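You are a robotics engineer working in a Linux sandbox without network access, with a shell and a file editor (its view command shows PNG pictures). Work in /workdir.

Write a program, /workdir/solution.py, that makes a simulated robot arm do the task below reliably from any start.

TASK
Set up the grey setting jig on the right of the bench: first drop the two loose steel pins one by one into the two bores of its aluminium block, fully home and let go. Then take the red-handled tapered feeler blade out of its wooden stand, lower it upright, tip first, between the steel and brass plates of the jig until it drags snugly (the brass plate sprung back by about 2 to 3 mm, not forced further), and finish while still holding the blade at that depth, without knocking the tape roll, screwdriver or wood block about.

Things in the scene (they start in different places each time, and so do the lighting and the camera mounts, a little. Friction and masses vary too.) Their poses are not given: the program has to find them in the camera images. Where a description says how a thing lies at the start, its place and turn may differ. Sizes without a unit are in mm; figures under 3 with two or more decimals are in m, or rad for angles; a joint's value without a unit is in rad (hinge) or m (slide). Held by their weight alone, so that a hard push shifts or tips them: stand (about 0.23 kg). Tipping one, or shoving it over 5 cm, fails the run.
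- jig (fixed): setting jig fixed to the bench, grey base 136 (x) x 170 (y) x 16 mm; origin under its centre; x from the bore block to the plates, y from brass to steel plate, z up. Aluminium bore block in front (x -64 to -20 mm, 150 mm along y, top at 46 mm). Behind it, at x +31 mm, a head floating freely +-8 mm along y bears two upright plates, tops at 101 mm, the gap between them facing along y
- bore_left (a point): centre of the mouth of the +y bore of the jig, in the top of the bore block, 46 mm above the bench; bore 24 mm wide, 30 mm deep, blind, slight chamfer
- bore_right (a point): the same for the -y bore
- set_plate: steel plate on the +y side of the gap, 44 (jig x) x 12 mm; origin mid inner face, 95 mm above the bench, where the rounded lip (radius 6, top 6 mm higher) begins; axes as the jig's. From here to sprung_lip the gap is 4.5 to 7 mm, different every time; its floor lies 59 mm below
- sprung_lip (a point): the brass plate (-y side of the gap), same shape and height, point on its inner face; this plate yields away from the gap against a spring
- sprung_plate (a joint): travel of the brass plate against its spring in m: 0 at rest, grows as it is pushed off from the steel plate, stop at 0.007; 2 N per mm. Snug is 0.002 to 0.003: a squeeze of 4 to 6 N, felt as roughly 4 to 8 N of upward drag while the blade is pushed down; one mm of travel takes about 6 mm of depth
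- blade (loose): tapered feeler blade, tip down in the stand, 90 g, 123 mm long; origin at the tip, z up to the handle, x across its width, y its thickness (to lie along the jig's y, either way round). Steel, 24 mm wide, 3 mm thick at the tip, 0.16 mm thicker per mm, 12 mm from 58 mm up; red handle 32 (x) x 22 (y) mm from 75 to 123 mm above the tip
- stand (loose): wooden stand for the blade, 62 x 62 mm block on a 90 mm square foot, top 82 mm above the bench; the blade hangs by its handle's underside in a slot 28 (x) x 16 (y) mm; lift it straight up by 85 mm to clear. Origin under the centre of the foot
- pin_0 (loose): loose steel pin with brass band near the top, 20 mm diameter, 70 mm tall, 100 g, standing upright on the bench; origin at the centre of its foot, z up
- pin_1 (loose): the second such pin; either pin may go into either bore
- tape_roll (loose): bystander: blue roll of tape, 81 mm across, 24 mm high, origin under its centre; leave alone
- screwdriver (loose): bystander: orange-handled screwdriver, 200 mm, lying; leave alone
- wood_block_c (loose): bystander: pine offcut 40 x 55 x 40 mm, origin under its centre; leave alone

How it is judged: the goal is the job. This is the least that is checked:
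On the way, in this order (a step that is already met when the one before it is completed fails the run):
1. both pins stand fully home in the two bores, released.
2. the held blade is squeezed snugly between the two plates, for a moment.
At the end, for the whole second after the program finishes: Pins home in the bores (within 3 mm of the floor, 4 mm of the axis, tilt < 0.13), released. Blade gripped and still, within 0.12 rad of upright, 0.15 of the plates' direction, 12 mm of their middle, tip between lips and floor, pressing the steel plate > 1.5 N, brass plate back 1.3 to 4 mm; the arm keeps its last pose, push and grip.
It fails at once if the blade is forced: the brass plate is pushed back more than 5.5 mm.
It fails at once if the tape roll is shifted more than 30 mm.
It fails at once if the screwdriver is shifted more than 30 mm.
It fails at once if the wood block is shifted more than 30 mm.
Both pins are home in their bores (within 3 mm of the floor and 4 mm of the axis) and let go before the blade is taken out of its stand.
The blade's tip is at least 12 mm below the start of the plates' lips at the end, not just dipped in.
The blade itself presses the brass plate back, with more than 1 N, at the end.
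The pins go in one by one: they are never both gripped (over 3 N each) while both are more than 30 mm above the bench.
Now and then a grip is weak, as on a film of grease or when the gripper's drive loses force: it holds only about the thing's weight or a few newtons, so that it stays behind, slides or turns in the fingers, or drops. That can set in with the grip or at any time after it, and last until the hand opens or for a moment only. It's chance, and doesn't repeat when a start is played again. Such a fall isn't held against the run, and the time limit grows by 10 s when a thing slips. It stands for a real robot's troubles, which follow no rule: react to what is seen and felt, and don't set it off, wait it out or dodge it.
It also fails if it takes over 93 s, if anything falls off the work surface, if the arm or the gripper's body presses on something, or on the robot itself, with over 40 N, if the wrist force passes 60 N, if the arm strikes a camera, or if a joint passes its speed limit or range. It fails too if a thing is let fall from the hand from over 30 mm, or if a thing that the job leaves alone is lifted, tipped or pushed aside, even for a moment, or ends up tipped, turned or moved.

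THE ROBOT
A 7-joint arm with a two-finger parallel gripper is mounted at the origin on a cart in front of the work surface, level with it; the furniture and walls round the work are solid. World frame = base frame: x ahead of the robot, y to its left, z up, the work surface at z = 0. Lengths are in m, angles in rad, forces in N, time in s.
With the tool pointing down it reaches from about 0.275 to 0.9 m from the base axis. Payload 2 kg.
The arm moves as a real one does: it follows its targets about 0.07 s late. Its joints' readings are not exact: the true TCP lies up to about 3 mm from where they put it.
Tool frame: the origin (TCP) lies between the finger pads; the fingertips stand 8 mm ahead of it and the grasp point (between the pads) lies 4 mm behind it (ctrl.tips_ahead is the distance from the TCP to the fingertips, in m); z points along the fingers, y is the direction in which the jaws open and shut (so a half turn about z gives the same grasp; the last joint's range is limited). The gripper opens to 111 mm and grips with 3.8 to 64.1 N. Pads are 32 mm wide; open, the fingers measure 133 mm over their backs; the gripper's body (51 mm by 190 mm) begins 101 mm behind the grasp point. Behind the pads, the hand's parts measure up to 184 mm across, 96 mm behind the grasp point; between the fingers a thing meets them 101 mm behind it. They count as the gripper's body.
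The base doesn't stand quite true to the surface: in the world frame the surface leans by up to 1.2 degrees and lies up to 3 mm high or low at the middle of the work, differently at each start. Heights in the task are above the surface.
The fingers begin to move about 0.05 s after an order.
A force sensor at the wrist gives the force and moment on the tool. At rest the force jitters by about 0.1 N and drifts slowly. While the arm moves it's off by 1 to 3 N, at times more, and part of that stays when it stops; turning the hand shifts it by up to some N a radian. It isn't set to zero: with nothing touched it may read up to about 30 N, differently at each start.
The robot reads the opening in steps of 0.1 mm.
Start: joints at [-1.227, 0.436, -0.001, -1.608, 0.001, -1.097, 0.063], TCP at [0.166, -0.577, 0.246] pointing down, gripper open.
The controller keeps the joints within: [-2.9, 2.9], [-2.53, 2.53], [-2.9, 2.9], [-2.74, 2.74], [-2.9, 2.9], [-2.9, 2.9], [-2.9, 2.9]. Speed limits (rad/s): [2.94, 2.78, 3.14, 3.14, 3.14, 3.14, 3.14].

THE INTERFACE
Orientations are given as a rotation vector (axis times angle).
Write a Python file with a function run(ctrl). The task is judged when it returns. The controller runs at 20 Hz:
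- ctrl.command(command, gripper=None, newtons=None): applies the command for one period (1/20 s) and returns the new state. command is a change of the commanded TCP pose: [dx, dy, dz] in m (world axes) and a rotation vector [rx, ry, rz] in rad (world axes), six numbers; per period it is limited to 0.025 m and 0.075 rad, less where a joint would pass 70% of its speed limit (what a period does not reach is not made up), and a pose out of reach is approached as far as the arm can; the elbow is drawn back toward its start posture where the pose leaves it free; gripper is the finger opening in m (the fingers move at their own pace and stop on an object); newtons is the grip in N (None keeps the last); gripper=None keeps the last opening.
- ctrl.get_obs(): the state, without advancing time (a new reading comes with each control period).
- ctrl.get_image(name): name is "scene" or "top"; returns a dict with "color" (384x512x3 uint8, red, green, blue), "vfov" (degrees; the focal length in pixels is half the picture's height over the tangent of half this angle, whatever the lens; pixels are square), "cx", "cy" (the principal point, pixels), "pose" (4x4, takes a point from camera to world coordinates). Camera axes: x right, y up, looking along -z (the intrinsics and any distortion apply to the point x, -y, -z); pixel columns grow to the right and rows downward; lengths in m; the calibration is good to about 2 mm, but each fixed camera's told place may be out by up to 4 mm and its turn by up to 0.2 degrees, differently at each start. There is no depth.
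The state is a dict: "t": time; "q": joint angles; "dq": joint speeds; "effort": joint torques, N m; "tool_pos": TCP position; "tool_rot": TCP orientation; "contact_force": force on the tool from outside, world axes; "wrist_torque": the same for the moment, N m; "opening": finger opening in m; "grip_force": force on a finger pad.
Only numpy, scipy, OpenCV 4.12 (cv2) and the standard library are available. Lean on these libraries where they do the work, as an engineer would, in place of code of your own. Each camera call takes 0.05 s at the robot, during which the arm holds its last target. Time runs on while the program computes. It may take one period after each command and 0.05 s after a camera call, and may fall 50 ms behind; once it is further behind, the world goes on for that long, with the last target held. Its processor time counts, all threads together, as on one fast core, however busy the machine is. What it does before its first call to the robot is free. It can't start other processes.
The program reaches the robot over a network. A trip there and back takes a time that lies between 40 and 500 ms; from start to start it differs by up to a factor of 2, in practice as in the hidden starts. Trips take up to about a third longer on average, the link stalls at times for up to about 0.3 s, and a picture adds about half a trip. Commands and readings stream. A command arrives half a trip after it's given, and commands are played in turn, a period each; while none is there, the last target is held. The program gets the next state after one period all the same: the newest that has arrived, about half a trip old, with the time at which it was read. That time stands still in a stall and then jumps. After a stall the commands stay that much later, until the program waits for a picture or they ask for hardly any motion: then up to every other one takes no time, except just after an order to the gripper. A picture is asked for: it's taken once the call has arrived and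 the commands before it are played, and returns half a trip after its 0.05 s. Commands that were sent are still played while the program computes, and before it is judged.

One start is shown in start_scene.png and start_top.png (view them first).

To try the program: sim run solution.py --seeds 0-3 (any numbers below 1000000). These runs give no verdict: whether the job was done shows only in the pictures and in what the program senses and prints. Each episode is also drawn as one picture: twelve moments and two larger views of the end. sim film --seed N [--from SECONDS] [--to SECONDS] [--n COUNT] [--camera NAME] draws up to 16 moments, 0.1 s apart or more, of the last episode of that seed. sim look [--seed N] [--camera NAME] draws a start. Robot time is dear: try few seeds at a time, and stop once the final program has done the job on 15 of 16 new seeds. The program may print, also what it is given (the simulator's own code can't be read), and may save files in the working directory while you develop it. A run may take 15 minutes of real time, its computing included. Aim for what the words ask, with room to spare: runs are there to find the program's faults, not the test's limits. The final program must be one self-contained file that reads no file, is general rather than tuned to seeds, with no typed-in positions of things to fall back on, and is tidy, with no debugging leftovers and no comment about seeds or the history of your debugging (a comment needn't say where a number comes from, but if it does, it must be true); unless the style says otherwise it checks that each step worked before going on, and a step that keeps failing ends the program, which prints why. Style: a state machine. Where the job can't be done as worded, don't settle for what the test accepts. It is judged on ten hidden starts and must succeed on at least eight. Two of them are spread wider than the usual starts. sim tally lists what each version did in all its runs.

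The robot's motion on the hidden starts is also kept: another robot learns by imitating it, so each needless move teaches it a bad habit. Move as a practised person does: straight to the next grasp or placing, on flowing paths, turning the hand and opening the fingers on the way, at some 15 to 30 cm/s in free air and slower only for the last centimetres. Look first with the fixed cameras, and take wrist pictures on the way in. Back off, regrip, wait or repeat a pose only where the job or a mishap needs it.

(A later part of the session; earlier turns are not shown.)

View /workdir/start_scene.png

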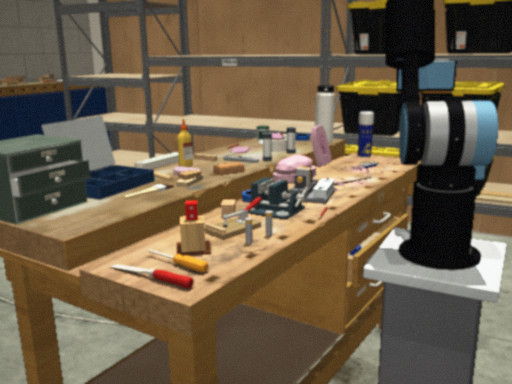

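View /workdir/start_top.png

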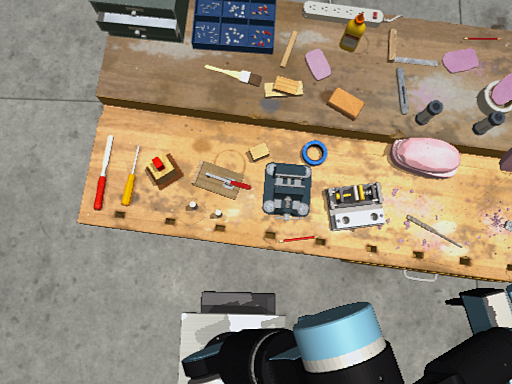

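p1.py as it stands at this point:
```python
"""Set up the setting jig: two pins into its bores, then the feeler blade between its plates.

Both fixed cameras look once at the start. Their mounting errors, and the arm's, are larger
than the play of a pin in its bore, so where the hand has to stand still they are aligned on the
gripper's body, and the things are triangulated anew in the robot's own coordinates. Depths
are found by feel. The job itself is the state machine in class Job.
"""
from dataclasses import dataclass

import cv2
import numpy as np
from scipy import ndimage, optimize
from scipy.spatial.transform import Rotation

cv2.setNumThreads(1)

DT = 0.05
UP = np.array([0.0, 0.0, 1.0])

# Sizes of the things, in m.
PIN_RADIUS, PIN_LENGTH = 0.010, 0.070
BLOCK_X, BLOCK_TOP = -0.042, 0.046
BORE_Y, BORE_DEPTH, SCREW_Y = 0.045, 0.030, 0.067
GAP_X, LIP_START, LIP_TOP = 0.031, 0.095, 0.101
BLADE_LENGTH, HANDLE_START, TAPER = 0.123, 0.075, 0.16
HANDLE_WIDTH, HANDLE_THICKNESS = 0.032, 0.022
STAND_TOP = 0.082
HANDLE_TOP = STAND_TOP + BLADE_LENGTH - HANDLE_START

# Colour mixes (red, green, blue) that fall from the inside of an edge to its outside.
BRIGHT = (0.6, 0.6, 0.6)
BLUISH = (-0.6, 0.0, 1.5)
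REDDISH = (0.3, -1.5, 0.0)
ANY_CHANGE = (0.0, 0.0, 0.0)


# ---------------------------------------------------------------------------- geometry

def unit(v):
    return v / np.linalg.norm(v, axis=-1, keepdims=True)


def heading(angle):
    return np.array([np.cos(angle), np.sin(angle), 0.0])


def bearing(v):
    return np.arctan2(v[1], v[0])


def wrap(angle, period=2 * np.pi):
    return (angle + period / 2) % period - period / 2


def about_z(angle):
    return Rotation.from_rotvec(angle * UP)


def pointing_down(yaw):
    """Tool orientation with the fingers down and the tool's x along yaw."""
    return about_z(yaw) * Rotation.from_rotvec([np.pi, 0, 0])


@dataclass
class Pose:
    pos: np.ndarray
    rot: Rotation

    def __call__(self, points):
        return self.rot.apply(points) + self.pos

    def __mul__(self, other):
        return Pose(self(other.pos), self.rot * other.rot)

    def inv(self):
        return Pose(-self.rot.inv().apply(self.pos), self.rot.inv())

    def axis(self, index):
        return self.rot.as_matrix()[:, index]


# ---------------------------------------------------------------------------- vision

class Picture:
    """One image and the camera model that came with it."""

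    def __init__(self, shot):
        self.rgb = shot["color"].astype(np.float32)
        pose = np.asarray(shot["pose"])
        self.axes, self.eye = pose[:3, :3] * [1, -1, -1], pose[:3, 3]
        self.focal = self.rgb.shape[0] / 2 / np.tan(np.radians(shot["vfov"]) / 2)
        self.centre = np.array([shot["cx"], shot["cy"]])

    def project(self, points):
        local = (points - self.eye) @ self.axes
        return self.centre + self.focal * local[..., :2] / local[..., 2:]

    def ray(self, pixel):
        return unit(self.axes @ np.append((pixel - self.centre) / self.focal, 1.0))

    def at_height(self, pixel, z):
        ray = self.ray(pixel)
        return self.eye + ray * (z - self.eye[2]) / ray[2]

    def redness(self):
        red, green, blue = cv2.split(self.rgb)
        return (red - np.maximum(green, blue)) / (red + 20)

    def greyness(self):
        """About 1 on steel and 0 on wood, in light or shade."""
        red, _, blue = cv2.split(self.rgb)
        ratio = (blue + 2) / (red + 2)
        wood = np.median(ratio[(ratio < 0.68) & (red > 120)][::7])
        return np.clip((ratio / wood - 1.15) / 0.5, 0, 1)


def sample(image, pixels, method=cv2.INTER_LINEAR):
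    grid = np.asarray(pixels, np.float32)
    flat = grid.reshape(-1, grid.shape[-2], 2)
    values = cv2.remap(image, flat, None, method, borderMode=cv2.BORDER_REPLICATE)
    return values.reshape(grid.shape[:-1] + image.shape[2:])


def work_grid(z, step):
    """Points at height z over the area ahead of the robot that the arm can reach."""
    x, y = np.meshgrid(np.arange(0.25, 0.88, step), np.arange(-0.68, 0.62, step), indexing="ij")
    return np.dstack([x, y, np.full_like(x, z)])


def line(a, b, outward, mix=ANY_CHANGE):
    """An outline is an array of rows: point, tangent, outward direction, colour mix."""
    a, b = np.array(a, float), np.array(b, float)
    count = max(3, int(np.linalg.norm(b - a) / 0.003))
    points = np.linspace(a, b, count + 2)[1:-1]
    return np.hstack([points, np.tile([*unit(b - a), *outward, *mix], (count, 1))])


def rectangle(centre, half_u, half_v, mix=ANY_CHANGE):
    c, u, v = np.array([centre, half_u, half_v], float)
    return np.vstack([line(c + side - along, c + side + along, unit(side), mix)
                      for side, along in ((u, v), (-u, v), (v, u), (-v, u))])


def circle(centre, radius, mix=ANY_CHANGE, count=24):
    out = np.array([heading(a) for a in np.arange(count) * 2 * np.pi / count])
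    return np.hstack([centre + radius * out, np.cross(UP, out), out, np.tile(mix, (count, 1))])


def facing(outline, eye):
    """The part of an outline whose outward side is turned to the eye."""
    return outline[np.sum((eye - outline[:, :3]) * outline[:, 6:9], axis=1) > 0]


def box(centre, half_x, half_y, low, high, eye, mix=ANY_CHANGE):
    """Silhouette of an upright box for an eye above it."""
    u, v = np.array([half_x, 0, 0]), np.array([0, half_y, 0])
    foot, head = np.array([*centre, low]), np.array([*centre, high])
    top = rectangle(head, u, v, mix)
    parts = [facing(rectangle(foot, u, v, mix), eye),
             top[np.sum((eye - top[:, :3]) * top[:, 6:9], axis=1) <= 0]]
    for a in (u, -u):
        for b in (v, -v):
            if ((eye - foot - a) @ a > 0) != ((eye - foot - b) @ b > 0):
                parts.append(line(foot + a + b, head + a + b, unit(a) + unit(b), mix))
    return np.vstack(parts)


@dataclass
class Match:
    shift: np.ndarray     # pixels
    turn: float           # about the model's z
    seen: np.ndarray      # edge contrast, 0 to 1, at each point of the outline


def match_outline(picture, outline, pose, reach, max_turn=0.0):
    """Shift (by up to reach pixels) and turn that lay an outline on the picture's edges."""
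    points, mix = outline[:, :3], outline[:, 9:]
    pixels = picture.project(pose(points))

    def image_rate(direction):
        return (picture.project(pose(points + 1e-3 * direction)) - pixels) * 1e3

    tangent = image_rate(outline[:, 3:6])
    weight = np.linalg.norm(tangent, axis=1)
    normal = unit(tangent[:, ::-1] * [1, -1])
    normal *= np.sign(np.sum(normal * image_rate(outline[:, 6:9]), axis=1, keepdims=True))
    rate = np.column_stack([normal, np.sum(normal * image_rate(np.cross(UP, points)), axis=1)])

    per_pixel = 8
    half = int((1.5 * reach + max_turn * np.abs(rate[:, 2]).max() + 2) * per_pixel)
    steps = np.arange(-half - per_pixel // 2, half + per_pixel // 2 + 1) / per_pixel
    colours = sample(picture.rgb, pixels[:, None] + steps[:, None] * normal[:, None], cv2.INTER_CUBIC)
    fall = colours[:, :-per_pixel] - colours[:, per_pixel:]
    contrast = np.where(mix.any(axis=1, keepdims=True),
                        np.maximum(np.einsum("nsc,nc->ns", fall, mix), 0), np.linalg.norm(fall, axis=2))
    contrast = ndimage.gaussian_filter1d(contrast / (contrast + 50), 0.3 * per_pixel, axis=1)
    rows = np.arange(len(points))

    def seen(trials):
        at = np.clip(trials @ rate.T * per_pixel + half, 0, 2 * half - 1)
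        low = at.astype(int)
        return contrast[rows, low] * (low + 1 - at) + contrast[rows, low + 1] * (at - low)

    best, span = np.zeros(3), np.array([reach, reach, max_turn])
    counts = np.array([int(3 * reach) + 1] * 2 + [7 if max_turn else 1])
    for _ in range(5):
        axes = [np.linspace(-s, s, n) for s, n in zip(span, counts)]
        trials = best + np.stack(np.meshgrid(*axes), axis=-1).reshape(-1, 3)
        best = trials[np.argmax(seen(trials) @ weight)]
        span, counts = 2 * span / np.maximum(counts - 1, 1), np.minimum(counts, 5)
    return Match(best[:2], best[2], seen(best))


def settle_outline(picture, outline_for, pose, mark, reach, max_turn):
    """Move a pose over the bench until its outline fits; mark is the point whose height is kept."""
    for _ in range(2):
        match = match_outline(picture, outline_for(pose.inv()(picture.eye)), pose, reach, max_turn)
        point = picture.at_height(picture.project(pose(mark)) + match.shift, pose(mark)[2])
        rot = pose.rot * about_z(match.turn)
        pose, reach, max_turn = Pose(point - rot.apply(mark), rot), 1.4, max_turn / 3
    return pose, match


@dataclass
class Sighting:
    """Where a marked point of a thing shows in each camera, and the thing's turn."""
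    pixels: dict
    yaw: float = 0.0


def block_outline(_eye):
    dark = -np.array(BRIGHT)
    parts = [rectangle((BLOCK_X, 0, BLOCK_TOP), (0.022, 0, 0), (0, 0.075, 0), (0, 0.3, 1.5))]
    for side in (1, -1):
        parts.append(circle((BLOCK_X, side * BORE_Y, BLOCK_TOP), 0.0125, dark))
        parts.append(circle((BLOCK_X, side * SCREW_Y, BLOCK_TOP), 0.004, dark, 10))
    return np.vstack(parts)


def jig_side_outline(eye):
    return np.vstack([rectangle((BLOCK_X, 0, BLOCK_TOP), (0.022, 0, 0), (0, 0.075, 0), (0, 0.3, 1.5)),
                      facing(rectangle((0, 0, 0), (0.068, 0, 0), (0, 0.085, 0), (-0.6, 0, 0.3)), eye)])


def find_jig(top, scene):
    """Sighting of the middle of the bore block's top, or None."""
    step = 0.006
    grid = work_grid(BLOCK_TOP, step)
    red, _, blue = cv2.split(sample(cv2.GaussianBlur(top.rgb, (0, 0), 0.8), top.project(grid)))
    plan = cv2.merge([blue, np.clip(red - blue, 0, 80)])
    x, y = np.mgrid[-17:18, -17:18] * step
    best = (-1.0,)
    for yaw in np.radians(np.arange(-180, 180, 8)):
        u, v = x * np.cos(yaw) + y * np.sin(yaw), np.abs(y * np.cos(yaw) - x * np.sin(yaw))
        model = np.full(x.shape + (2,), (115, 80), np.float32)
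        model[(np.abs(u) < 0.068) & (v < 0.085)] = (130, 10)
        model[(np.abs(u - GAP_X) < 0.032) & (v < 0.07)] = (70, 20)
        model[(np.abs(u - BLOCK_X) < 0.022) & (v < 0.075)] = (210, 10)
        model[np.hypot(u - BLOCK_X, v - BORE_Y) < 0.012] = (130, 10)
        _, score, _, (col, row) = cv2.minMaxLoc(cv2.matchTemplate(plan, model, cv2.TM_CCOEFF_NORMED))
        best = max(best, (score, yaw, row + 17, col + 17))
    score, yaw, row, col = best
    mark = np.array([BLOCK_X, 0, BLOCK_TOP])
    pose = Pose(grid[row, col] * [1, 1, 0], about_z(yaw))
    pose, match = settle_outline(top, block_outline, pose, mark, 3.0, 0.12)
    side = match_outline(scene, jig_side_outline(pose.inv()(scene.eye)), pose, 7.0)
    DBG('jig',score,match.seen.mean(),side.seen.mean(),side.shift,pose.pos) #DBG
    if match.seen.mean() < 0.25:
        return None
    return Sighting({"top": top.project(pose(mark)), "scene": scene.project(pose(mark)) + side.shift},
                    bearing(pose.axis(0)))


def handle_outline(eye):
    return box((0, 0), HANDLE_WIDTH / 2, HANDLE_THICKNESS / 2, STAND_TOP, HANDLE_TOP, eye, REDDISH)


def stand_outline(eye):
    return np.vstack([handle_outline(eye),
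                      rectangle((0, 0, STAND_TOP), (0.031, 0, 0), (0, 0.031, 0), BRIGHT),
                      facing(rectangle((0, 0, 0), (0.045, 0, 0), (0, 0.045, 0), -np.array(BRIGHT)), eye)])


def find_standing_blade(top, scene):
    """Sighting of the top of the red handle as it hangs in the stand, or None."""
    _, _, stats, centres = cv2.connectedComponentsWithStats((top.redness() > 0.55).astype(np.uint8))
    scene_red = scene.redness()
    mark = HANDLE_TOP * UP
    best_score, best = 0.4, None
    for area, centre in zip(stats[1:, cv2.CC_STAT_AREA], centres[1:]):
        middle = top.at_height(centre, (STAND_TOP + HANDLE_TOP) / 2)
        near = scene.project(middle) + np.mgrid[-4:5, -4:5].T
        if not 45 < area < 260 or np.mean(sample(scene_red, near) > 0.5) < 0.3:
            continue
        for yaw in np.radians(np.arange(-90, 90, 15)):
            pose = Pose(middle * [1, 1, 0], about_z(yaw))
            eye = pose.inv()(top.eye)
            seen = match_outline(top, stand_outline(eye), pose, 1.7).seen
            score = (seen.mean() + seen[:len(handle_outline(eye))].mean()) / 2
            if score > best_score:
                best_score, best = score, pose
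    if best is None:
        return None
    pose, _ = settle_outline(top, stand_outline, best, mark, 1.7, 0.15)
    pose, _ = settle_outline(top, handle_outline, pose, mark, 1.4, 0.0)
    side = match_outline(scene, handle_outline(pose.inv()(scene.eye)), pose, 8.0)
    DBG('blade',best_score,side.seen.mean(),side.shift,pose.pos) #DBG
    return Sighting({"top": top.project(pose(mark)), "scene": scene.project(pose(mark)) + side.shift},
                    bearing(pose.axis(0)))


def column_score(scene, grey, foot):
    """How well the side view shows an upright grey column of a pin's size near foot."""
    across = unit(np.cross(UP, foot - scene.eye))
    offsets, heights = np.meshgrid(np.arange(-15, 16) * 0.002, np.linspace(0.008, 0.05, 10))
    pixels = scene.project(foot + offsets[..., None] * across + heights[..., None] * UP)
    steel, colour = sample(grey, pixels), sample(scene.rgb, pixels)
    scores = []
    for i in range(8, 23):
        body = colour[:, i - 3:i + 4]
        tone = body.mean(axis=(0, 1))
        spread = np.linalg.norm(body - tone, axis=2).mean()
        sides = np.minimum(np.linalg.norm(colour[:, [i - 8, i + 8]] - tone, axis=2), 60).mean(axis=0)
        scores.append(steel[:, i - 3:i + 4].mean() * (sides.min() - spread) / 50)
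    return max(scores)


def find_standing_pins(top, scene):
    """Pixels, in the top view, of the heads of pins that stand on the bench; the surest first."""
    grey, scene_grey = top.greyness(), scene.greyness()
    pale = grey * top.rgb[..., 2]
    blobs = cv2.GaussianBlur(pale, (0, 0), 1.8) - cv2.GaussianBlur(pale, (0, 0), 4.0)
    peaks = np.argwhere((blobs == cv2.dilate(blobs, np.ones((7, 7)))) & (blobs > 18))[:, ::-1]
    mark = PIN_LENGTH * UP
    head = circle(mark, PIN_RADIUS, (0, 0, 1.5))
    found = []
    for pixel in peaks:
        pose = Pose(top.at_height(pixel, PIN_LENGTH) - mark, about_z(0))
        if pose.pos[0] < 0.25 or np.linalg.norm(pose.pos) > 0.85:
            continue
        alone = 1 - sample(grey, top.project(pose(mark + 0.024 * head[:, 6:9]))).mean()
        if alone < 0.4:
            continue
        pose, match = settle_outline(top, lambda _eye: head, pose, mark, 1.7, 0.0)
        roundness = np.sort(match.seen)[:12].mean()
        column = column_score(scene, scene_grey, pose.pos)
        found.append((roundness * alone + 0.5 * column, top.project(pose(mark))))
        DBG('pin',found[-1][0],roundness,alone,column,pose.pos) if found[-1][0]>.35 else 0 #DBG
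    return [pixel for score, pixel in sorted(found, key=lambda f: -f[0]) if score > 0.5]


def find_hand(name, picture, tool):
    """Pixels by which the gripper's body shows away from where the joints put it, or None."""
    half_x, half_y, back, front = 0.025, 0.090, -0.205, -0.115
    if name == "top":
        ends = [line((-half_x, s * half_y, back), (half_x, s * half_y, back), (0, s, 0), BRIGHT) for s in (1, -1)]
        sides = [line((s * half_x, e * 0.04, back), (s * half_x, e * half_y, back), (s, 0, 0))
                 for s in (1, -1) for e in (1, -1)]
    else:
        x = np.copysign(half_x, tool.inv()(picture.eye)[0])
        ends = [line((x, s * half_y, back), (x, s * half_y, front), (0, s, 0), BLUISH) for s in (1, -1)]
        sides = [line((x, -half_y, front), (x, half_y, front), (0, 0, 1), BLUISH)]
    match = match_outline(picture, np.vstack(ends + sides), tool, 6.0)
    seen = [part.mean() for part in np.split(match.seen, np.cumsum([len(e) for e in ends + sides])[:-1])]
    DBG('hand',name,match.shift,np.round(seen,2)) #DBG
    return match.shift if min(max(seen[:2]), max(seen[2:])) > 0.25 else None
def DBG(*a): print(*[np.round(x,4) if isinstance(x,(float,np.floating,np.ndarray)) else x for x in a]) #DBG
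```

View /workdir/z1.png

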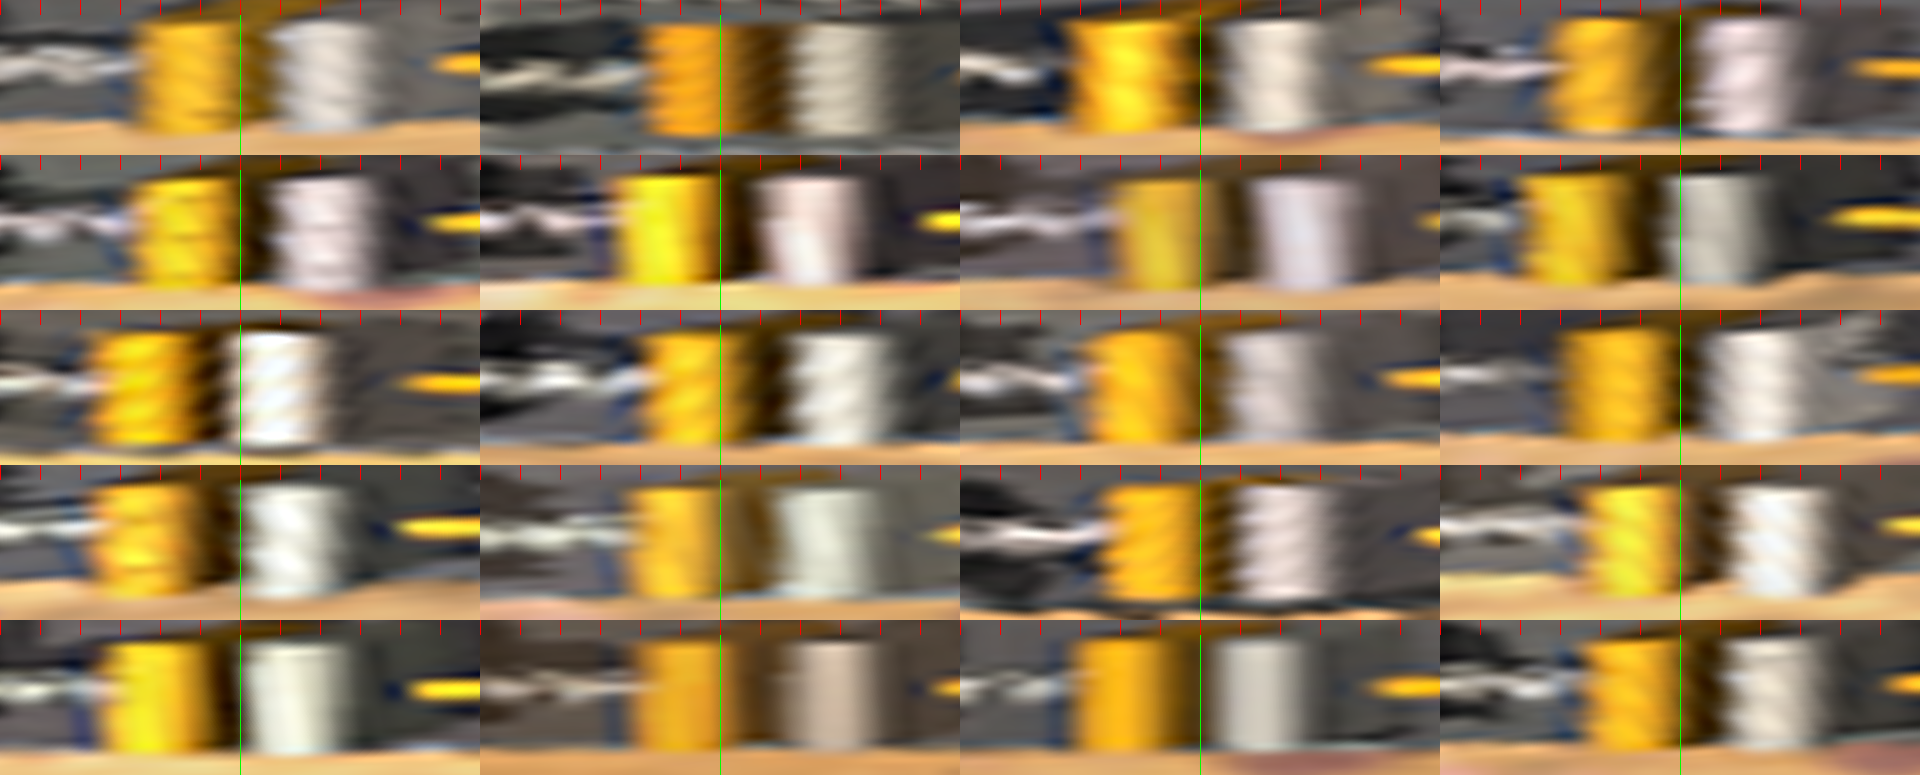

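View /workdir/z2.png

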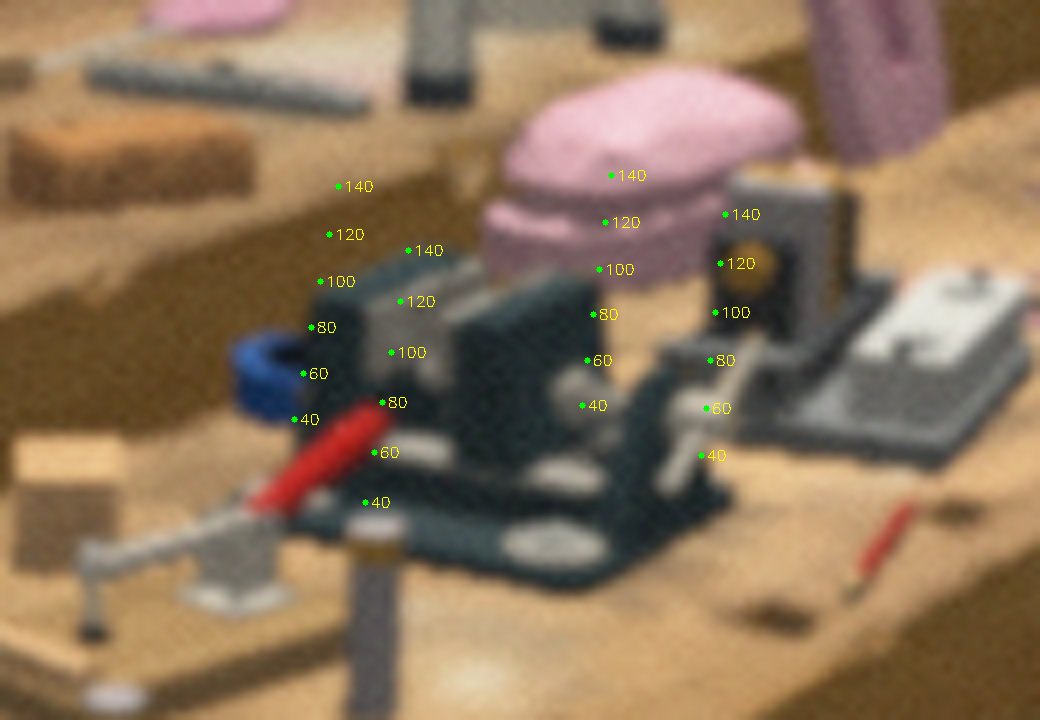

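```bash
cd /workdir; python3 - <<'E'
s=open('p1.py').read()
s=s.replace('''def handle_outline(eye):''','''def find_gap(top, jig):
    """Where the floating head has its gap, along the jig's y."""
    rot = about_z(jig.yaw)
    pose = Pose(top.at_height(jig.pixels["top"], BLOCK_TOP) - rot.apply([BLOCK_X, 0, BLOCK_TOP]), rot)
    height, places = (LIP_START + LIP_TOP) / 2, []
    for y, mix in ((-0.009, (0.8, 0.5, -0.8)), (0.009, (0, 0, 1.5))):
        middle = np.array([GAP_X, y, height])
        lip = rectangle(middle, (0.022, 0, 0), (0, 0.0055, 0), mix)
        shift = match_outline(top, lip, pose, 3.0).shift
        places.append(pose.inv()(top.at_height(top.project(pose(middle)) + shift, height))[1])
    DBG('gap',np.mean(places),places[1]-places[0]-.012) #DBG
    return np.mean(places)


def handle_outline(eye):''')
s=s.replace('''        if alone < 0.4:
            continue
''','''        red, green, blue = top.rgb[pixel[1], pixel[0]]
        if alone < 0.6 or not 0.6 * red < blue < 1.5 * red or green < 0.42 * (red + blue):
            continue
''')
s=s.replace("roundness * alone + 0.5 * column","roundness * alone + 0.2 * column").replace("if score > 0.5]","if score > 0.45]")
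open('p1.py','w').write(s)
E
cat > p2.py <<'E'


class Cameras:
    """The two fixed cameras, with what has been learnt of their errors in each part of the bench."""

    def __init__(self, arm):
        self.arm = arm
        self.latest = {}
        self.shifts = {"top": [], "scene": []}

    def look(self, name):
        self.latest[name] = self.arm.picture(name)
        return self.latest[name]

    def align(self, *names):
        """Take pictures of the resting hand and note how far off each camera shows it."""
        for name in names:
            picture = self.look(name)
            shift = find_hand(name, picture, self.arm.tool)
            if shift is not None:
                self.shifts[name].append((self.arm.tool.pos, shift))

    def shift(self, name, point):
        if not self.shifts[name]:
            return np.zeros(2)
        places, shifts = map(np.array, zip(*self.shifts[name]))
        return np.average(shifts, axis=0, weights=(np.sum((places - point)[:, :2] ** 2, axis=1) + 0.01) ** -3)

    def at_height(self, pixel, z):
        top = self.latest["top"]
        return top.at_height(pixel - self.shift("top", top.at_height(pixel, z)), z)

    def locate(self, sighting):
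        """The point on the top camera's ray that the side camera shows at the sighted row."""
        low, high = (self.at_height(sighting.pixels["top"], z) for z in (0.04, 0.14))
        rows = self.latest["scene"].project(np.array([low, high]))[:, 1] + self.shift("scene", low)[1]
        return low + (high - low) * (sighting.pixels["scene"][1] - rows[0]) / (rows[1] - rows[0])


# ---------------------------------------------------------------------------- motion

CRUISE_SPEED, ACCELERATION, TURN_RATE = 0.28, 0.7, 1.1
CLEAR_HEIGHT = 0.125      # above the vise, the clamp and the jig


def rounded(corners):
    """Closely spaced points along a polyline whose corners are swept out."""
    corners = [c for i, c in enumerate(corners) if i == 0 or np.linalg.norm(c - corners[i - 1]) > 1e-6]
    u = np.linspace(0, 1, 40)[1:, None]
    points = [corners[0][None]]

    def cut(corner, neighbour, is_end):
        length = np.linalg.norm(neighbour - corner)
        return corner + (neighbour - corner) * min(0.13 / length, 0.99 if is_end else 0.49)

    for i in range(1, len(corners) - 1):
        enter = cut(corners[i], corners[i - 1], i == 1)
        leave = cut(corners[i], corners[i + 1], i == len(corners) - 2)
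        points.append((1 - u) * points[-1][-1] + u * enter)
        points.append((1 - u) ** 2 * enter + 2 * u * (1 - u) * corners[i] + u ** 2 * leave)
    points.append((1 - u) * points[-1][-1] + u * corners[-1])
    return np.vstack(points)


def arch(start, goal, height, leave, arrive):
    """Path that leaves start straight by leave, crosses at height and comes in from goal + arrive."""
    a, b = start + leave, goal + arrive
    middle = rounded([a, np.append(a[:2], max(a[2], height)), np.append(b[:2], max(b[2], height)), b])
    return np.vstack([np.linspace(start, a, 20), middle, np.linspace(b, goal, 20)])


def timed(points, speed, end_speed=0.0):
    """The path's points at each control period, within the limits of speed and acceleration."""
    along = np.append(0, np.cumsum(np.linalg.norm(np.diff(points, axis=0), axis=1) + 1e-9))
    s, ds = np.linspace(0, along[-1], int(along[-1] / 0.001) + 8, retstep=True)
    points = np.column_stack([np.interp(s, along, c) for c in points.T])
    bend = np.linalg.norm(ndimage.gaussian_filter1d(np.gradient(points, ds, axis=0), 3, axis=0, order=1), axis=1) / ds
    limit = np.minimum(speed, np.sqrt(1.5 * ACCELERATION / (bend + 1e-6)))
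    limit = np.minimum(limit, end_speed + 0.02 + 5.0 * (s[-1] - s))
    limit[0], limit[-1] = 0.0, end_speed
    gain = 2 * ACCELERATION * s
    v2 = np.minimum.accumulate(limit ** 2 - gain) + gain
    v = np.sqrt(np.maximum(np.minimum.accumulate((v2 + gain)[::-1])[::-1] - gain, 0))
    t = np.append(0, np.cumsum(2 * ds / (v[1:] + v[:-1])))
    ticks = np.linspace(0, t[-1], int(t[-1] / DT) + 2)[1:]
    return np.column_stack([np.interp(ticks, t, c) for c in points.T])


class Dropped(Exception):
    """The fingers have lost what they held."""


class GiveUp(Exception):
    """A step cannot be done."""


class Arm:
    def __init__(self, ctrl):
        self.ctrl = ctrl
        self.obs = ctrl.get_obs()
        self.target = self.tool
        self.held_width = None

    @property
    def tool(self):
        return Pose(np.array(self.obs["tool_pos"]), Rotation.from_rotvec(np.array(self.obs["tool_rot"])))

    @property
    def wrench(self):
        return np.concatenate([self.obs["contact_force"], self.obs["wrist_torque"]])

    def send(self, pose, opening=None, newtons=None):
        """Command a pose for one period. True if a new reading came back."""
        change = np.concatenate([pose.pos - self.target.pos, (pose.rot * self.target.rot.inv()).as_rotvec()])
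        before, self.target = self.obs["t"], pose
        self.obs = self.ctrl.command(change, gripper=opening, newtons=newtons)
        if self.held_width is not None and self.obs["opening"] < self.held_width - 0.004:
            self.held_width = None
            raise Dropped
        return self.obs["t"] > before

    def nudge(self, offset):
        return self.send(Pose(self.target.pos + offset, self.target.rot))

    def rest(self, periods):
        """Hold still; returns the mean wrench."""
        readings = []
        for _ in range(periods):
            while not self.send(self.target):
                pass
            readings.append(self.wrench)
        return np.mean(readings, axis=0)

    def picture(self, name):
        picture = Picture(self.ctrl.get_image(name))
        self.obs = self.ctrl.get_obs()
        return picture

    def travel(self, path, rot=None, speed=CRUISE_SPEED, end_speed=0.0, opening=None):
        """Follow a path, turning the hand while it moves across the bench."""
        start = self.target.rot
        turn = np.zeros(3) if rot is None else (rot * start.inv()).as_rotvec()
        while True:
            points = timed(path, speed, end_speed)
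            across = np.linalg.norm(np.diff(points[:, :2], axis=0, prepend=path[:1, :2]), axis=1)
            share = np.cumsum((across > 1e-5) + 1e-3)
            share /= share[-1]
            share = share * share * (3 - 2 * share)
            if np.diff(share, prepend=0).max() * np.linalg.norm(turn) <= TURN_RATE * DT:
                break
            speed *= 0.85
        for point, part in zip(points, share):
            self.send(Pose(point, Rotation.from_rotvec(part * turn) * start), opening)
            opening = None

    def slide(self, goal, rot=None, speed=0.1, end_speed=0.0):
        self.travel(np.array([self.target.pos, goal]), rot, speed, end_speed)

    def close(self, newtons):
        self.send(self.target, 0.0, newtons)

    def has_gripped(self, width):
        """Wait for the closing fingers to stop; True if they hold something of this width."""
        for _ in range(12):
            if self.obs["grip_force"] > 1 and self.obs["opening"] < width + 0.002:
                break
            self.rest(1)
        if abs(self.obs["opening"] - width) < 0.003:
            self.held_width = self.obs["opening"]
        return self.held_width is not None

    def release(self, opening):
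        self.held_width = None
        self.send(self.target, opening)
        for _ in range(30):
            if self.obs["opening"] > opening - 0.012:
                return
            self.rest(1)
        raise GiveUp("the fingers do not open")


# ---------------------------------------------------------------------------- the job

PIN_GRIP_HEIGHT, PIN_OPENING, PIN_NEWTONS = 0.050, 0.046, 20.0
BLADE_GRIP_HEIGHT, BLADE_OPENING, BLADE_NEWTONS = 0.102, 0.048, 35.0
HOVER = 0.025
TOUCH_SPEED, TOUCH_FORCE = 0.010, 3.0
SENSOR_BEHIND_TCP = 0.22
SNUG_TRAVEL = 0.0025


def deadband(value, width):
    return value * max(0.0, 1 - width / (np.linalg.norm(value) + 1e-9))


class BoreSearch:
    """Belief about where the bore really is, relative to where it was seen."""

    def __init__(self):
        self.cells = np.moveaxis(np.mgrid[-20:21, -20:21], 0, -1) * 0.0005
        self.belief = (1 + np.sum(self.cells ** 2, axis=2) / 0.004 ** 2) ** -3

    def missed(self, tried, hint):
        """Take in a landing on the rim, and the way the bore seemed to lie; returns the next try."""
        away = self.cells - tried
        distance = np.linalg.norm(away, axis=2) + 1e-9
        self.belief *= np.clip((distance - 0.0018) / 0.001, 0.01, 1) * np.exp(away @ hint / distance)
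        chance = ndimage.gaussian_filter(self.belief, 2.5)
        return self.cells[np.unravel_index(np.argmax(chance), chance.shape)]


class Job:
    """Each state is a method that checks its own result and returns the next state."""

    def __init__(self, ctrl):
        self.arm = Arm(ctrl)
        self.cameras = Cameras(self.arm)
        self.jig = self.blade = self.gap_y = None
        self.pins = []
        self.empty_bores = [-BORE_Y, BORE_Y]
        self.in_hand = None       # pose of the held thing in the tool frame
        self.setbacks = {}

    def run(self):
        state = self.look
        while state is not None:
            DBG('==',state.__name__,self.arm.obs['t']) #DBG
            try:
                state = state()
            except Dropped:
                state = self.retry("the thing slipped from the fingers", self.look_again, 5)

    def retry(self, why, state, limit=3):
        self.setbacks[why] = self.setbacks.get(why, 0) + 1
        if self.setbacks[why] > limit:
            raise GiveUp(f"{why}, {self.setbacks[why]} times")
        print(f"{self.arm.obs['t']:.1f} s: {why}")
        return state

    # Where things are, by the cameras' latest alignment.

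    def on_jig(self, x, y, z):
        return self.cameras.locate(self.jig) + about_z(self.jig.yaw).apply([x - BLOCK_X, y, z - BLOCK_TOP])

    def bench_height(self, point):
        if not self.cameras.shifts["scene"]:
            return 0.0
        a, b = self.on_jig(BLOCK_X, 0, 0), self.cameras.locate(self.blade) - HANDLE_TOP * UP
        return a[2] + (b - a)[2] * ((point - a)[:2] @ (b - a)[:2]) / np.sum((b - a)[:2] ** 2)

    def pin_foot(self, pixel):
        bench = self.bench_height(self.cameras.at_height(pixel, PIN_LENGTH))
        return self.cameras.at_height(pixel, bench + PIN_LENGTH) - PIN_LENGTH * UP

    def mouth(self):
        return self.on_jig(BLOCK_X, self.empty_bores[0], BLOCK_TOP)

    def lips(self):
        return self.on_jig(GAP_X, self.gap_y, LIP_START)

    def camera_yaw(self):
        """Tool yaw that shows the gripper's broad side to the side camera."""
        return bearing(self.on_jig(0, 0, 0) - self.cameras.latest["scene"].eye) + 0.15

    def nearest_yaw(self, yaw, place):
        """yaw or its half turn: the smaller turn for the hand that the last joint can make."""
        now = bearing(self.arm.target.axis(0))
        options = [now + wrap(yaw - now, np.pi) + k * np.pi for k in (0, 1, -1)]
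        return min(options, key=lambda y: abs(y - now) + 10 * (abs(bearing(place) - y) > 2.5))

    def pin_grip_yaw(self, foot):
        """The yaw nearest to camera_yaw at which the open fingers clear the pin's neighbours."""
        others = [(self.pin_foot(p), PIN_RADIUS) for p in self.pins[1:]]
        others.append((self.cameras.locate(self.blade), 0.044))
        half = np.array([0.016, PIN_OPENING / 2 + 0.011])
        wanted = self.camera_yaw()

        def cost(turn):
            frame = about_z(-wanted - turn)
            room = min(np.linalg.norm(np.maximum(np.abs(frame.apply(place - foot)[:2]) - half, 0)) - radius
                       for place, radius in others)
            return abs(turn) + 200 * max(0.014 - room, 0)

        return wanted + min(np.linspace(-0.8, 1.5, 24), key=cost)

    def tool_for(self, point, rot):
        """Where the TCP must be, with the hand turned to rot, for the held thing's origin to be at point."""
        return point - rot.apply(self.in_hand.pos)

    def held(self):
        return self.arm.tool * self.in_hand

    # The states.

    def look(self):
        top, scene = self.cameras.look("top"), self.cameras.look("scene")
        self.jig = find_jig(top, scene)
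        self.blade = find_standing_blade(top, scene)
        self.pins = find_standing_pins(top, scene)[:2]
        for name, seen in (("the jig", self.jig), ("the blade", self.blade), ("both pins", len(self.pins) == 2)):
            if not seen:
                return self.retry(f"cannot see {name}", self.look)
        self.gap_y = find_gap(top, self.jig)
        self.pins.sort(key=lambda pixel: np.linalg.norm(pixel - self.jig.pixels["top"]))
        return self.grip_pin

    def grip_pin(self):
        arm = self.arm
        foot = self.pin_foot(self.pins[0])
        path = arch(arm.target.pos, foot + PIN_GRIP_HEIGHT * UP, CLEAR_HEIGHT + 0.015,
                    leave=0.035 * UP * (arm.target.pos[2] < CLEAR_HEIGHT), arrive=0.04 * UP)
        arm.travel(path, pointing_down(self.pin_grip_yaw(foot)), opening=PIN_OPENING)
        arm.close(PIN_NEWTONS)
        arm.rest(2)
        self.cameras.align("scene", "top")
        if not arm.has_gripped(2 * PIN_RADIUS):
            return self.retry("the fingers missed the pin", self.look_again)
        self.in_hand = arm.tool.inv() * Pose(self.pin_foot(self.pins.pop(0)), about_z(0))
        DBG('inhand',self.in_hand.pos*1e3) #DBG
        self.in_hand.pos[1] = 0.0     # the jaws centre it
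        return self.carry_pin

    def carry_pin(self):
        arm = self.arm
        rot = pointing_down(self.camera_yaw())
        goal = self.tool_for(self.mouth() + HOVER * UP, rot)
        height = self.tool_for(CLEAR_HEIGHT * UP, rot)[2]
        arm.travel(arch(arm.target.pos, goal, height, leave=0.04 * UP, arrive=0.005 * UP), rot)
        arm.rest(2)
        self.cameras.align("scene", "top")
        DBG('aim shift',(self.tool_for(self.mouth() + HOVER * UP, rot)-goal)*1e3, self.mouth()) #DBG
        return self.insert_pin

    def lower_pin(self, mouth, free):
        """Lower the pin, giving way sideways, until it bears on something; returns its depth in the bore."""
        arm, fresh = self.arm, True
        while True:
            force = (arm.wrench - free)[:3]
            ahead = mouth[2] - (arm.target * self.in_hand).pos[2]
            if force[2] > TOUCH_FORCE + np.linalg.norm(force[:2]) or force[2] > 8 or ahead > BORE_DEPTH + 0.008:
                arm.nudge((arm.tool.pos[2] - arm.target.pos[2]) * UP)
                return mouth[2] - self.held().pos[2]
            speed = np.interp(ahead, [-0.012, -0.003, 0.004, 0.009, BORE_DEPTH - 0.009, BORE_DEPTH - 0.003],
                              [0.05, TOUCH_SPEED, TOUCH_SPEED, 0.04, 0.04, TOUCH_SPEED])
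            aside = np.clip(deadband(force[:2], 1.2) * 5e-5, -3e-4, 3e-4)
            fresh = arm.nudge(np.append(aside, -speed * DT) * fresh)

    def insert_pin(self):
        arm = self.arm
        mouth, search = self.mouth(), BoreSearch()
        free = arm.wrench
        arm.slide(self.tool_for(mouth + 0.012 * UP, arm.target.rot), end_speed=0.05)
        for _ in range(10):
            depth = self.lower_pin(mouth, free)
            DBG('depth',depth*1e3,(self.held().pos-mouth)*1e3,arm.wrench-free) #DBG
            if depth > BORE_DEPTH - 0.008:
                return self.release_pin
            arm.rest(3)
            pressed, tried = arm.rest(4), self.held().pos
            arm.slide(arm.target.pos + 0.003 * UP)
            arm.rest(3)
            free = arm.rest(3)
            offset = search.missed((tried - mouth)[:2], self.way_to_bore(pressed - free))
            arm.slide(self.tool_for(np.append(mouth[:2] + offset, tried[2] + 0.003), arm.target.rot))
        raise GiveUp("the pin does not find the bore")

    def way_to_bore(self, wrench):
        """Direction from a pin on the rim toward the bore; the longer, the surer."""
        force = wrench[:3]
        lever = self.held().pos - self.arm.tool(-SENSOR_BEHIND_TCP * UP)
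        moment = wrench[3:] - np.cross(lever, force)
        load = max(force[2], 2.0)
        contact = np.array([-moment[1], moment[0]]) / load
        DBG('rim',force,contact*1e3) #DBG
        hint = -contact / PIN_RADIUS + 6 * deadband(force[:2] / load, 0.15)
        return hint * min(1.0, 2.5 / (np.linalg.norm(hint) + 1e-9))

    def release_pin(self):
        self.arm.release(PIN_OPENING)
        self.empty_bores.pop(0)
        return self.grip_pin if self.empty_bores else self.grip_blade

    def grip_blade(self):
        arm = self.arm
        tip = self.cameras.locate(self.blade) - BLADE_LENGTH * UP
        yaw = self.nearest_yaw(self.blade.yaw, tip)
        path = arch(arm.target.pos, tip + BLADE_GRIP_HEIGHT * UP, HANDLE_TOP + 0.05, leave=0.035 * UP, arrive=0.035 * UP)
        arm.travel(path, pointing_down(yaw), opening=BLADE_OPENING)
        arm.close(BLADE_NEWTONS)
        arm.rest(2)
        self.cameras.align("top")
        if not arm.has_gripped(HANDLE_THICKNESS):
            return self.retry("the fingers missed the blade", self.look_again)
        self.in_hand = arm.tool.inv() * Pose(self.cameras.locate(self.blade) - BLADE_LENGTH * UP, about_z(yaw))
        DBG('inhand',self.in_hand.pos*1e3) #DBG
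        self.in_hand.pos[1] = 0.0
        return self.carry_blade

    def carry_blade(self):
        arm = self.arm
        rot = pointing_down(self.nearest_yaw(self.jig.yaw, self.lips()))
        goal = self.tool_for(self.lips() + (LIP_TOP - LIP_START + HOVER) * UP, rot)
        arm.travel(arch(arm.target.pos, goal, goal[2] + 0.015, leave=0.085 * UP, arrive=0.002 * UP), rot)
        arm.rest(2)
        self.cameras.look("scene")
        return self.set_blade

    def set_blade(self):
        arm = self.arm
        lips = self.lips()
        free = arm.wrench
        arm.slide(self.tool_for(lips + 0.012 * UP, arm.target.rot), end_speed=0.02)
        while lips[2]-self.held().pos[2] < 0.042 and (arm.wrench-free)[2] < 5:
            arm.nudge(-0.012*DT*UP)
        DBG('blade depth',(lips[2]-self.held().pos[2])*1e3) #DBG
        arm.rest(20)
        self.cameras.look("scene")

    def look_again(self):
        self.arm.rest(20)
        self.cameras.look("scene"); self.cameras.look("top")


def run(ctrl):
    try:
        Job(ctrl).run()
        print("done: both pins are home and the blade is held snug between the plates")
    except GiveUp as reason:
        print(f"stopped: {reason}")
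E
cat > harness.py <<'E'


import pickle, hashlib, traceback
class Rec:
    def __init__(s,c): s.c=c; s.log=[]; s.ims=[]; s.state=''; s.hook=None; s.job=None
    def get_obs(s): return s.c.get_obs()
    def command(s,cmd,gripper=None,newtons=None):
        if s.hook: gripper,newtons=s.hook(s,gripper,newtons)
        o=s.c.command(cmd,gripper=gripper,newtons=newtons); s.log.append((s.state,s.job.arm.target.pos.copy(),gripper,o)); return o
    def get_image(s,n):
        im=s.c.get_image(n); h=s.job.in_hand
        s.ims.append((s.state,n,im,s.c.get_obs(),None if h is None else (h.pos.copy(),h.rot.as_rotvec()),{k:list(v) for k,v in s.job.cameras.shifts.items()})); return im
_D=DBG
def DBG(*a):
    if a[0]=='==': REC.state=a[1]
    _D(*a)
HOOK=None
def run(ctrl):
    global REC
    np.set_printoptions(precision=2,suppress=True)
    REC=Rec(ctrl); REC.hook=HOOK() if HOOK else None
    try:
        REC.job=Job(REC); REC.job.run(); print('DONE')
    except GiveUp as e: print('GIVEUP',e)
    except Exception: print(traceback.format_exc())
    finally:
        h=hashlib.md5(np.array(REC.ims[0][2]['pose']).tobytes()).hexdigest()[:6]
        pickle.dump((REC.log,REC.ims),open(f'/workdir/logs/{h}.pkl','wb')); print('id',h)
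E
cat > probe.py <<'E'

_J=Job
class Job(_J):
    def release_pin(self):
        arm=self.arm; mouth=self.mouth(); z0=arm.tool.pos[2]
        c=arm.target.pos.copy(); c[2]=z0+0.023
        arm.slide(c); arm.rest(6); res=[]
        for d in np.array([[1,0,0],[-1,0,0],[0,1,0],[0,-1,0.]]):
            free=arm.rest(3); tr=[]
            for i in range(40):
                arm.nudge(d*0.00025); w=arm.wrench-free; tr.append(((self.held().pos-mouth)@d,w[:3]@d))
                if w[:3]@d>2.5: break
            arm.rest(3); w=arm.rest(4)-free; x=(self.held().pos-mouth)@d
            L=-(np.cross(UP,w[:3])@w[3:])/(w[:2]@w[:2])
            on=[a for a,f in tr if f<1.0][-1]
            DBG(' wall',d[:2],on*1e3,x*1e3,w,L-self.in_hand.pos[2]); res.append(on)
            if len(res)%2==0: c=c+(-d)*((res[-2]-res[-1])/2-(c+arm.target.rot.apply(self.in_hand.pos)-mouth)@-d)
            arm.slide(c); arm.rest(3)
        DBG('TRUE',(res[0]-res[1])*500,(res[2]-res[3])*500)
        arm.slide(np.append(c[:2],z0+.0005))
        return _J.release_pin(self)
E
mkdir -p logs; cat > go.sh <<'E'
# usage: go.sh seeds [extra.py]
cat p1.py p2.py harness.py $2 > dev.py
sim run dev.py --seeds $1 > out.txt 2>&1
awk '/^seed [0-9]+:/{s=$2; sub(":","",s)} /^ *id /{system("mv logs/"$2".pkl logs/s"s".pkl")}' out.txt
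cat out.txt
E
sh go.sh 0-2 probe.py
```

```text
seed 0: ran (61.83 s, 0.35 s of it while the program computed)
  peaks (forces smoothed over 0.04 s; joint_speed as a share of its limit): {'wrist_N': 21.6, 'joint_speed': 0.22}
  printed:
    == look 0.0
    jig 0.8038 0.6961 0.3843 [2.29 1.83] [ 0.47 -0.37  0.  ]
    blade 0.6076 0.3171 [ 3.83 -0.67] [0.64 0.23 0.  ]
    pin 0.3587 0.4028 0.8907 -0.0 [0.68 0.4  0.  ]
    pin 0.8274 0.6424 0.9991 0.9274 [0.49 0.12 0.  ]
    pin 0.8503 0.6698 0.9869 0.9465 [0.47 0.07 0.  ]
    gap 0.0013 0.0049
    == grip_pin 0.2583
    hand scene [ 3.   -0.12] [0.39 0.46 0.44]
    hand top [ 0.21 -0.71] [0.73 0.82 0.77 0.56 0.43 0.58]
    inhand [-1.78  1.53 52.16]
    == carry_pin 4.45
    hand scene [2.38 0.42] [0.43 0.44 0.45]
    hand top [ 0.25 -0.29] [0.83 0.04 0.55 0.22 0.51 0.28]
    aim shift [1.14 0.53 1.92] [ 0.42 -0.4   0.04]
    == insert_pin 7.5417
    depth 31.3209 [  0.06  -0.54 -31.32] [ 0.52  1.52 18.19  0.59 -0.26  0.01]
    == release_pin 10.3417
     wall [1. 0.] 5.4433 5.5708 [-10.79  -2.18   2.79  -0.6    2.87   0.02] 0.2146
     wall [-1.  0.] 2.9773 3.3953 [13.24  4.48  1.52  1.24 -3.55  0.01] 0.2169
     wall [0. 1.] 7.3956 8.3096 [-4.26 -6.59  1.4  -1.78  1.14 -0.01] 0.2178
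     wall [ 0. -1.] 9.3642 10.2086 [ 3.84  2.58  0.43  0.65 -1.02 -0.03] 0.2101
    TRUE 1.233 -0.9843
    == grip_pin 23.8833
    hand scene [ 2.88 -0.38] [0.38 0.45 0.45]
    hand top [ 0.29 -1.  ] [0.73 0.81 0.73 0.73 0.46 0.6 ]
    inhand [-0.76  0.4  51.21]
    == carry_pin 27.6417
    hand scene [2.67 0.25] [0.45 0.42 0.42]
    hand top [ 0.17 -0.25] [0.84 0.08 0.59 0.17 0.72 0.41]
    aim shift [ 0.09 -0.21 -0.35] [ 0.45 -0.31  0.04]
    == insert_pin 30.8917
    depth 29.5326 [  0.17  -0.55 -29.53] [-0.73  2.8  21.48  0.65  0.2  -0.  ]
    == release_pin 33.4917
     wall [1. 0.] 4.7049 4.9689 [-10.53  -1.96   2.77  -0.54   2.78   0.01] 0.2128
     wall [-1.  0.] 3.0535 3.44 [13.18  5.27  0.55  1.35 -3.51  0.01] 0.2135
     wall [0. 1.] 7.8453 8.6733 [-3.88 -7.01  1.6  -1.84  1.04 -0.02] 0.2128
     wall [ 0. -1.] 9.2669 10.3884 [ 3.84  1.76  0.03  0.54 -1.08 -0.03] 0.2339
    TRUE 0.8257 -0.7108
    == grip_blade 47.0333
    hand top [ 0.21 -1.08] [0.82 0.11 0.75 0.2  0.73 0.03]
    inhand [ -0.19  -0.17 102.76]
    == carry_blade 50.5667
    == set_blade 54.2417
    blade depth 42.3907
    DONE
    id 8b20b5
seed 1: ran (62.98 s, 0.34 s of it while the program computed)
  peaks (forces smoothed over 0.04 s; joint_speed as a share of its limit): {'wrist_N': 22.55, 'joint_speed': 0.23}
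  printed:
    == look 0.0
    jig 0.7543 0.6856 0.3598 [-1.21  0.79] [ 0.44 -0.41  0.  ]
    blade 0.5698 0.3974 [-1.17  2.46] [ 0.67  0.25 -0.  ]
    pin 0.7803 0.5881 1.0 0.9609 [0.47 0.1  0.  ]
    pin 0.8004 0.5987 0.997 1.0172 [0.46 0.21 0.  ]
    gap 0.0053 0.006
    == grip_pin 0.2083
    hand scene [0.   0.38] [0.42 0.44 0.47]
    hand top [-1.08  1.42] [0.8  0.77 0.76 0.72 0.7  0.57]
    inhand [ 4.44 -2.88 56.6 ]
    == carry_pin 4.4333
    hand scene [-0.29  0.88] [0.44 0.46 0.48]
    hand top [-1.42  1.5 ] [0.78 0.08 0.52 0.24 0.3  0.63]
    aim shift [ 0.17 -0.57  1.64] [ 0.42 -0.47  0.04]
    == insert_pin 7.8667
    depth 31.1306 [  0.17  -0.37 -31.13] [ 0.99  1.72 15.67  0.39 -0.07 -0.  ]
    == release_pin 10.5083
     wall [1. 0.] 5.2712 5.6832 [-9.86 -2.1   2.23 -0.58  2.64 -0.03] 0.2119
     wall [-1.  0.] 3.9947 4.4384 [11.75  3.82  1.6   1.07 -3.21  0.08] 0.2172
     wall [0. 1.] 8.2723 9.0005 [-2.45 -5.22  1.23 -1.39  0.66 -0.04] 0.2112
     wall [ 0. -1.] 9.6154 10.2573 [ 3.52  1.43  1.15  0.35 -1.01 -0.02] 0.2247
    TRUE 0.6382 -0.6716
    == grip_pin 24.0167
    hand scene [-0.25  0.  ] [0.42 0.47 0.47]
    hand top [-1.12  1.38] [0.78 0.77 0.73 0.67 0.7  0.42]
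    inhand [-0.06 -0.28 51.1 ]
    == carry_pin 27.9417
    hand scene [-0.33  0.75] [0.45 0.46 0.47]
    hand top [-1.67  1.62] [0.77 0.04 0.66 0.12 0.47 0.33]
    aim shift [ 0.21 -0.52 -0.35] [ 0.39 -0.38  0.04]
    == insert_pin 31.425
    depth 33.0147 [ -0.04  -0.24 -33.01] [-0.35  2.81 19.8   0.66  0.05 -0.02]
    == release_pin 34.275
     wall [1. 0.] 4.8356 4.998 [-11.3   -1.89   2.49  -0.53   2.99   0.01] 0.2141
     wall [-1.  0.] 2.7058 3.1522 [13.85  4.9   1.28  1.3  -3.71  0.01] 0.2164
     wall [0. 1.] 7.4355 8.2287 [-3.59 -6.67  1.34 -1.77  0.92 -0.01] 0.2125
     wall [ 0. -1.] 9.2766 9.9779 [ 3.52  2.36  1.14  0.62 -0.91 -0.02] 0.2094
    TRUE 1.0649 -0.9205
    == grip_blade 47.825
    hand top [-1.42  1.08] [0.82 0.13 0.76 0.37 0.75 0.22]
    inhand [ -0.25   0.49 102.28]
    == carry_blade 51.7667
    == set_blade 55.4833
    blade depth 42.4946
    DONE
    id 893317
seed 2: ran (61.44 s, 0.27 s of it while the program computed)
  peaks (forces smoothed over 0.04 s; joint_speed as a share of its limit): {'wrist_N': 23.79, 'joint_speed': 0.21}
  printed:
    == look 0.0
    jig 0.8056 0.6857 0.3552 [0.25 4.17] [ 0.46 -0.38  0.  ]
    blade 0.6239 0.3672 [1.08 1.29] [0.66 0.23 0.  ]
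    pin 0.3584 0.4058 0.8832 -0.0 [0.68 0.4  0.  ]
    pin 0.7391 0.6112 0.9745 0.7171 [0.51 0.18 0.  ]
    pin 0.729 0.6275 0.9996 0.5083 [0.49 0.11 0.  ]
    gap -0.0009 0.0057
    == grip_pin 0.2167
    hand scene [0.5  1.38] [0.53 0.55 0.52]
    hand top [-0.21 -0.88] [0.81 0.82 0.56 0.7  0.55 0.59]
    inhand [-0.99  2.37 53.1 ]
    == carry_pin 4.4583
    hand scene [-0.17  1.62] [0.36 0.54 0.54]
    hand top [ 0.08 -0.54] [0.76 0.09 0.54 0.16 0.52 0.67]
    aim shift [0.99 1.07 1.02] [ 0.41 -0.41  0.04]
    == insert_pin 7.7583
    depth 30.8578 [  0.01  -0.61 -30.86] [ 0.23  1.74 18.47  0.48 -0.07 -0.  ]
    == release_pin 10.4083
     wall [1. 0.] 5.4503 5.6208 [-10.67  -2.93   2.23  -0.8    2.83   0.02] 0.213
     wall [-1.  0.] 3.965 4.4994 [11.84  4.35  1.51  1.16 -3.25  0.02] 0.2203
     wall [0. 1.] 7.1759 8.8084 [-4.07 -6.3   0.93 -1.64  1.09 -0.02] 0.2092
     wall [ 0. -1.] 9.475 10.1785 [ 4.31  1.83  0.67  0.51 -1.16 -0.03] 0.2174
    TRUE 0.7426 -1.1496
    == grip_pin 23.8583
    hand scene [0.42 1.12] [0.55 0.55 0.52]
    hand top [-0.17 -1.04] [0.82 0.82 0.56 0.7  0.57 0.28]
    inhand [-0.54  0.07 50.94]
    == carry_pin 27.5167
    hand scene [0.33 1.5 ] [0.44 0.52 0.53]
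    hand top [-0.04 -0.54] [0.75 0.12 0.46 0.23 0.56 0.41]
    aim shift [ 0.02 -0.26 -0.29] [ 0.43 -0.33  0.04]
    == insert_pin 30.7583
    depth 29.1871 [  0.06  -0.3  -29.19] [-0.25  1.58 17.66  0.43  0.07  0.  ]
    == release_pin 33.3
     wall [1. 0.] 4.5887 4.9366 [-10.31  -3.41   2.19  -0.92   2.72   0.04] 0.213
     wall [-1.  0.] 3.7895 4.2416 [13.17  4.61  1.59  1.27 -3.56  0.02] 0.2204
     wall [0. 1.] 8.2831 9.0345 [-3.46 -5.92  1.41 -1.64  0.98 -0.02] 0.2271
     wall [ 0. -1.] 9.0704 10.493 [ 4.37  1.84  0.22  0.48 -1.18 -0.04] 0.2164
    TRUE 0.3996 -0.3937
    == grip_blade 46.8583
    hand top [-0.33 -1.42] [0.75 0.12 0.66 0.28 0.55 0.31]
    inhand [ -0.7    0.46 102.25]
    == carry_blade 50.4333
    == set_blade 54.0083
    blade depth 42.4911
    DONE
    id dc0405
seed 0 drawn, picture: /workdir/pics/film_24_0.png
seed 1 drawn, picture: /workdir/pics/film_24_1.png
seed 2 drawn, picture: /workdir/pics/film_24_2.png
3 run
```

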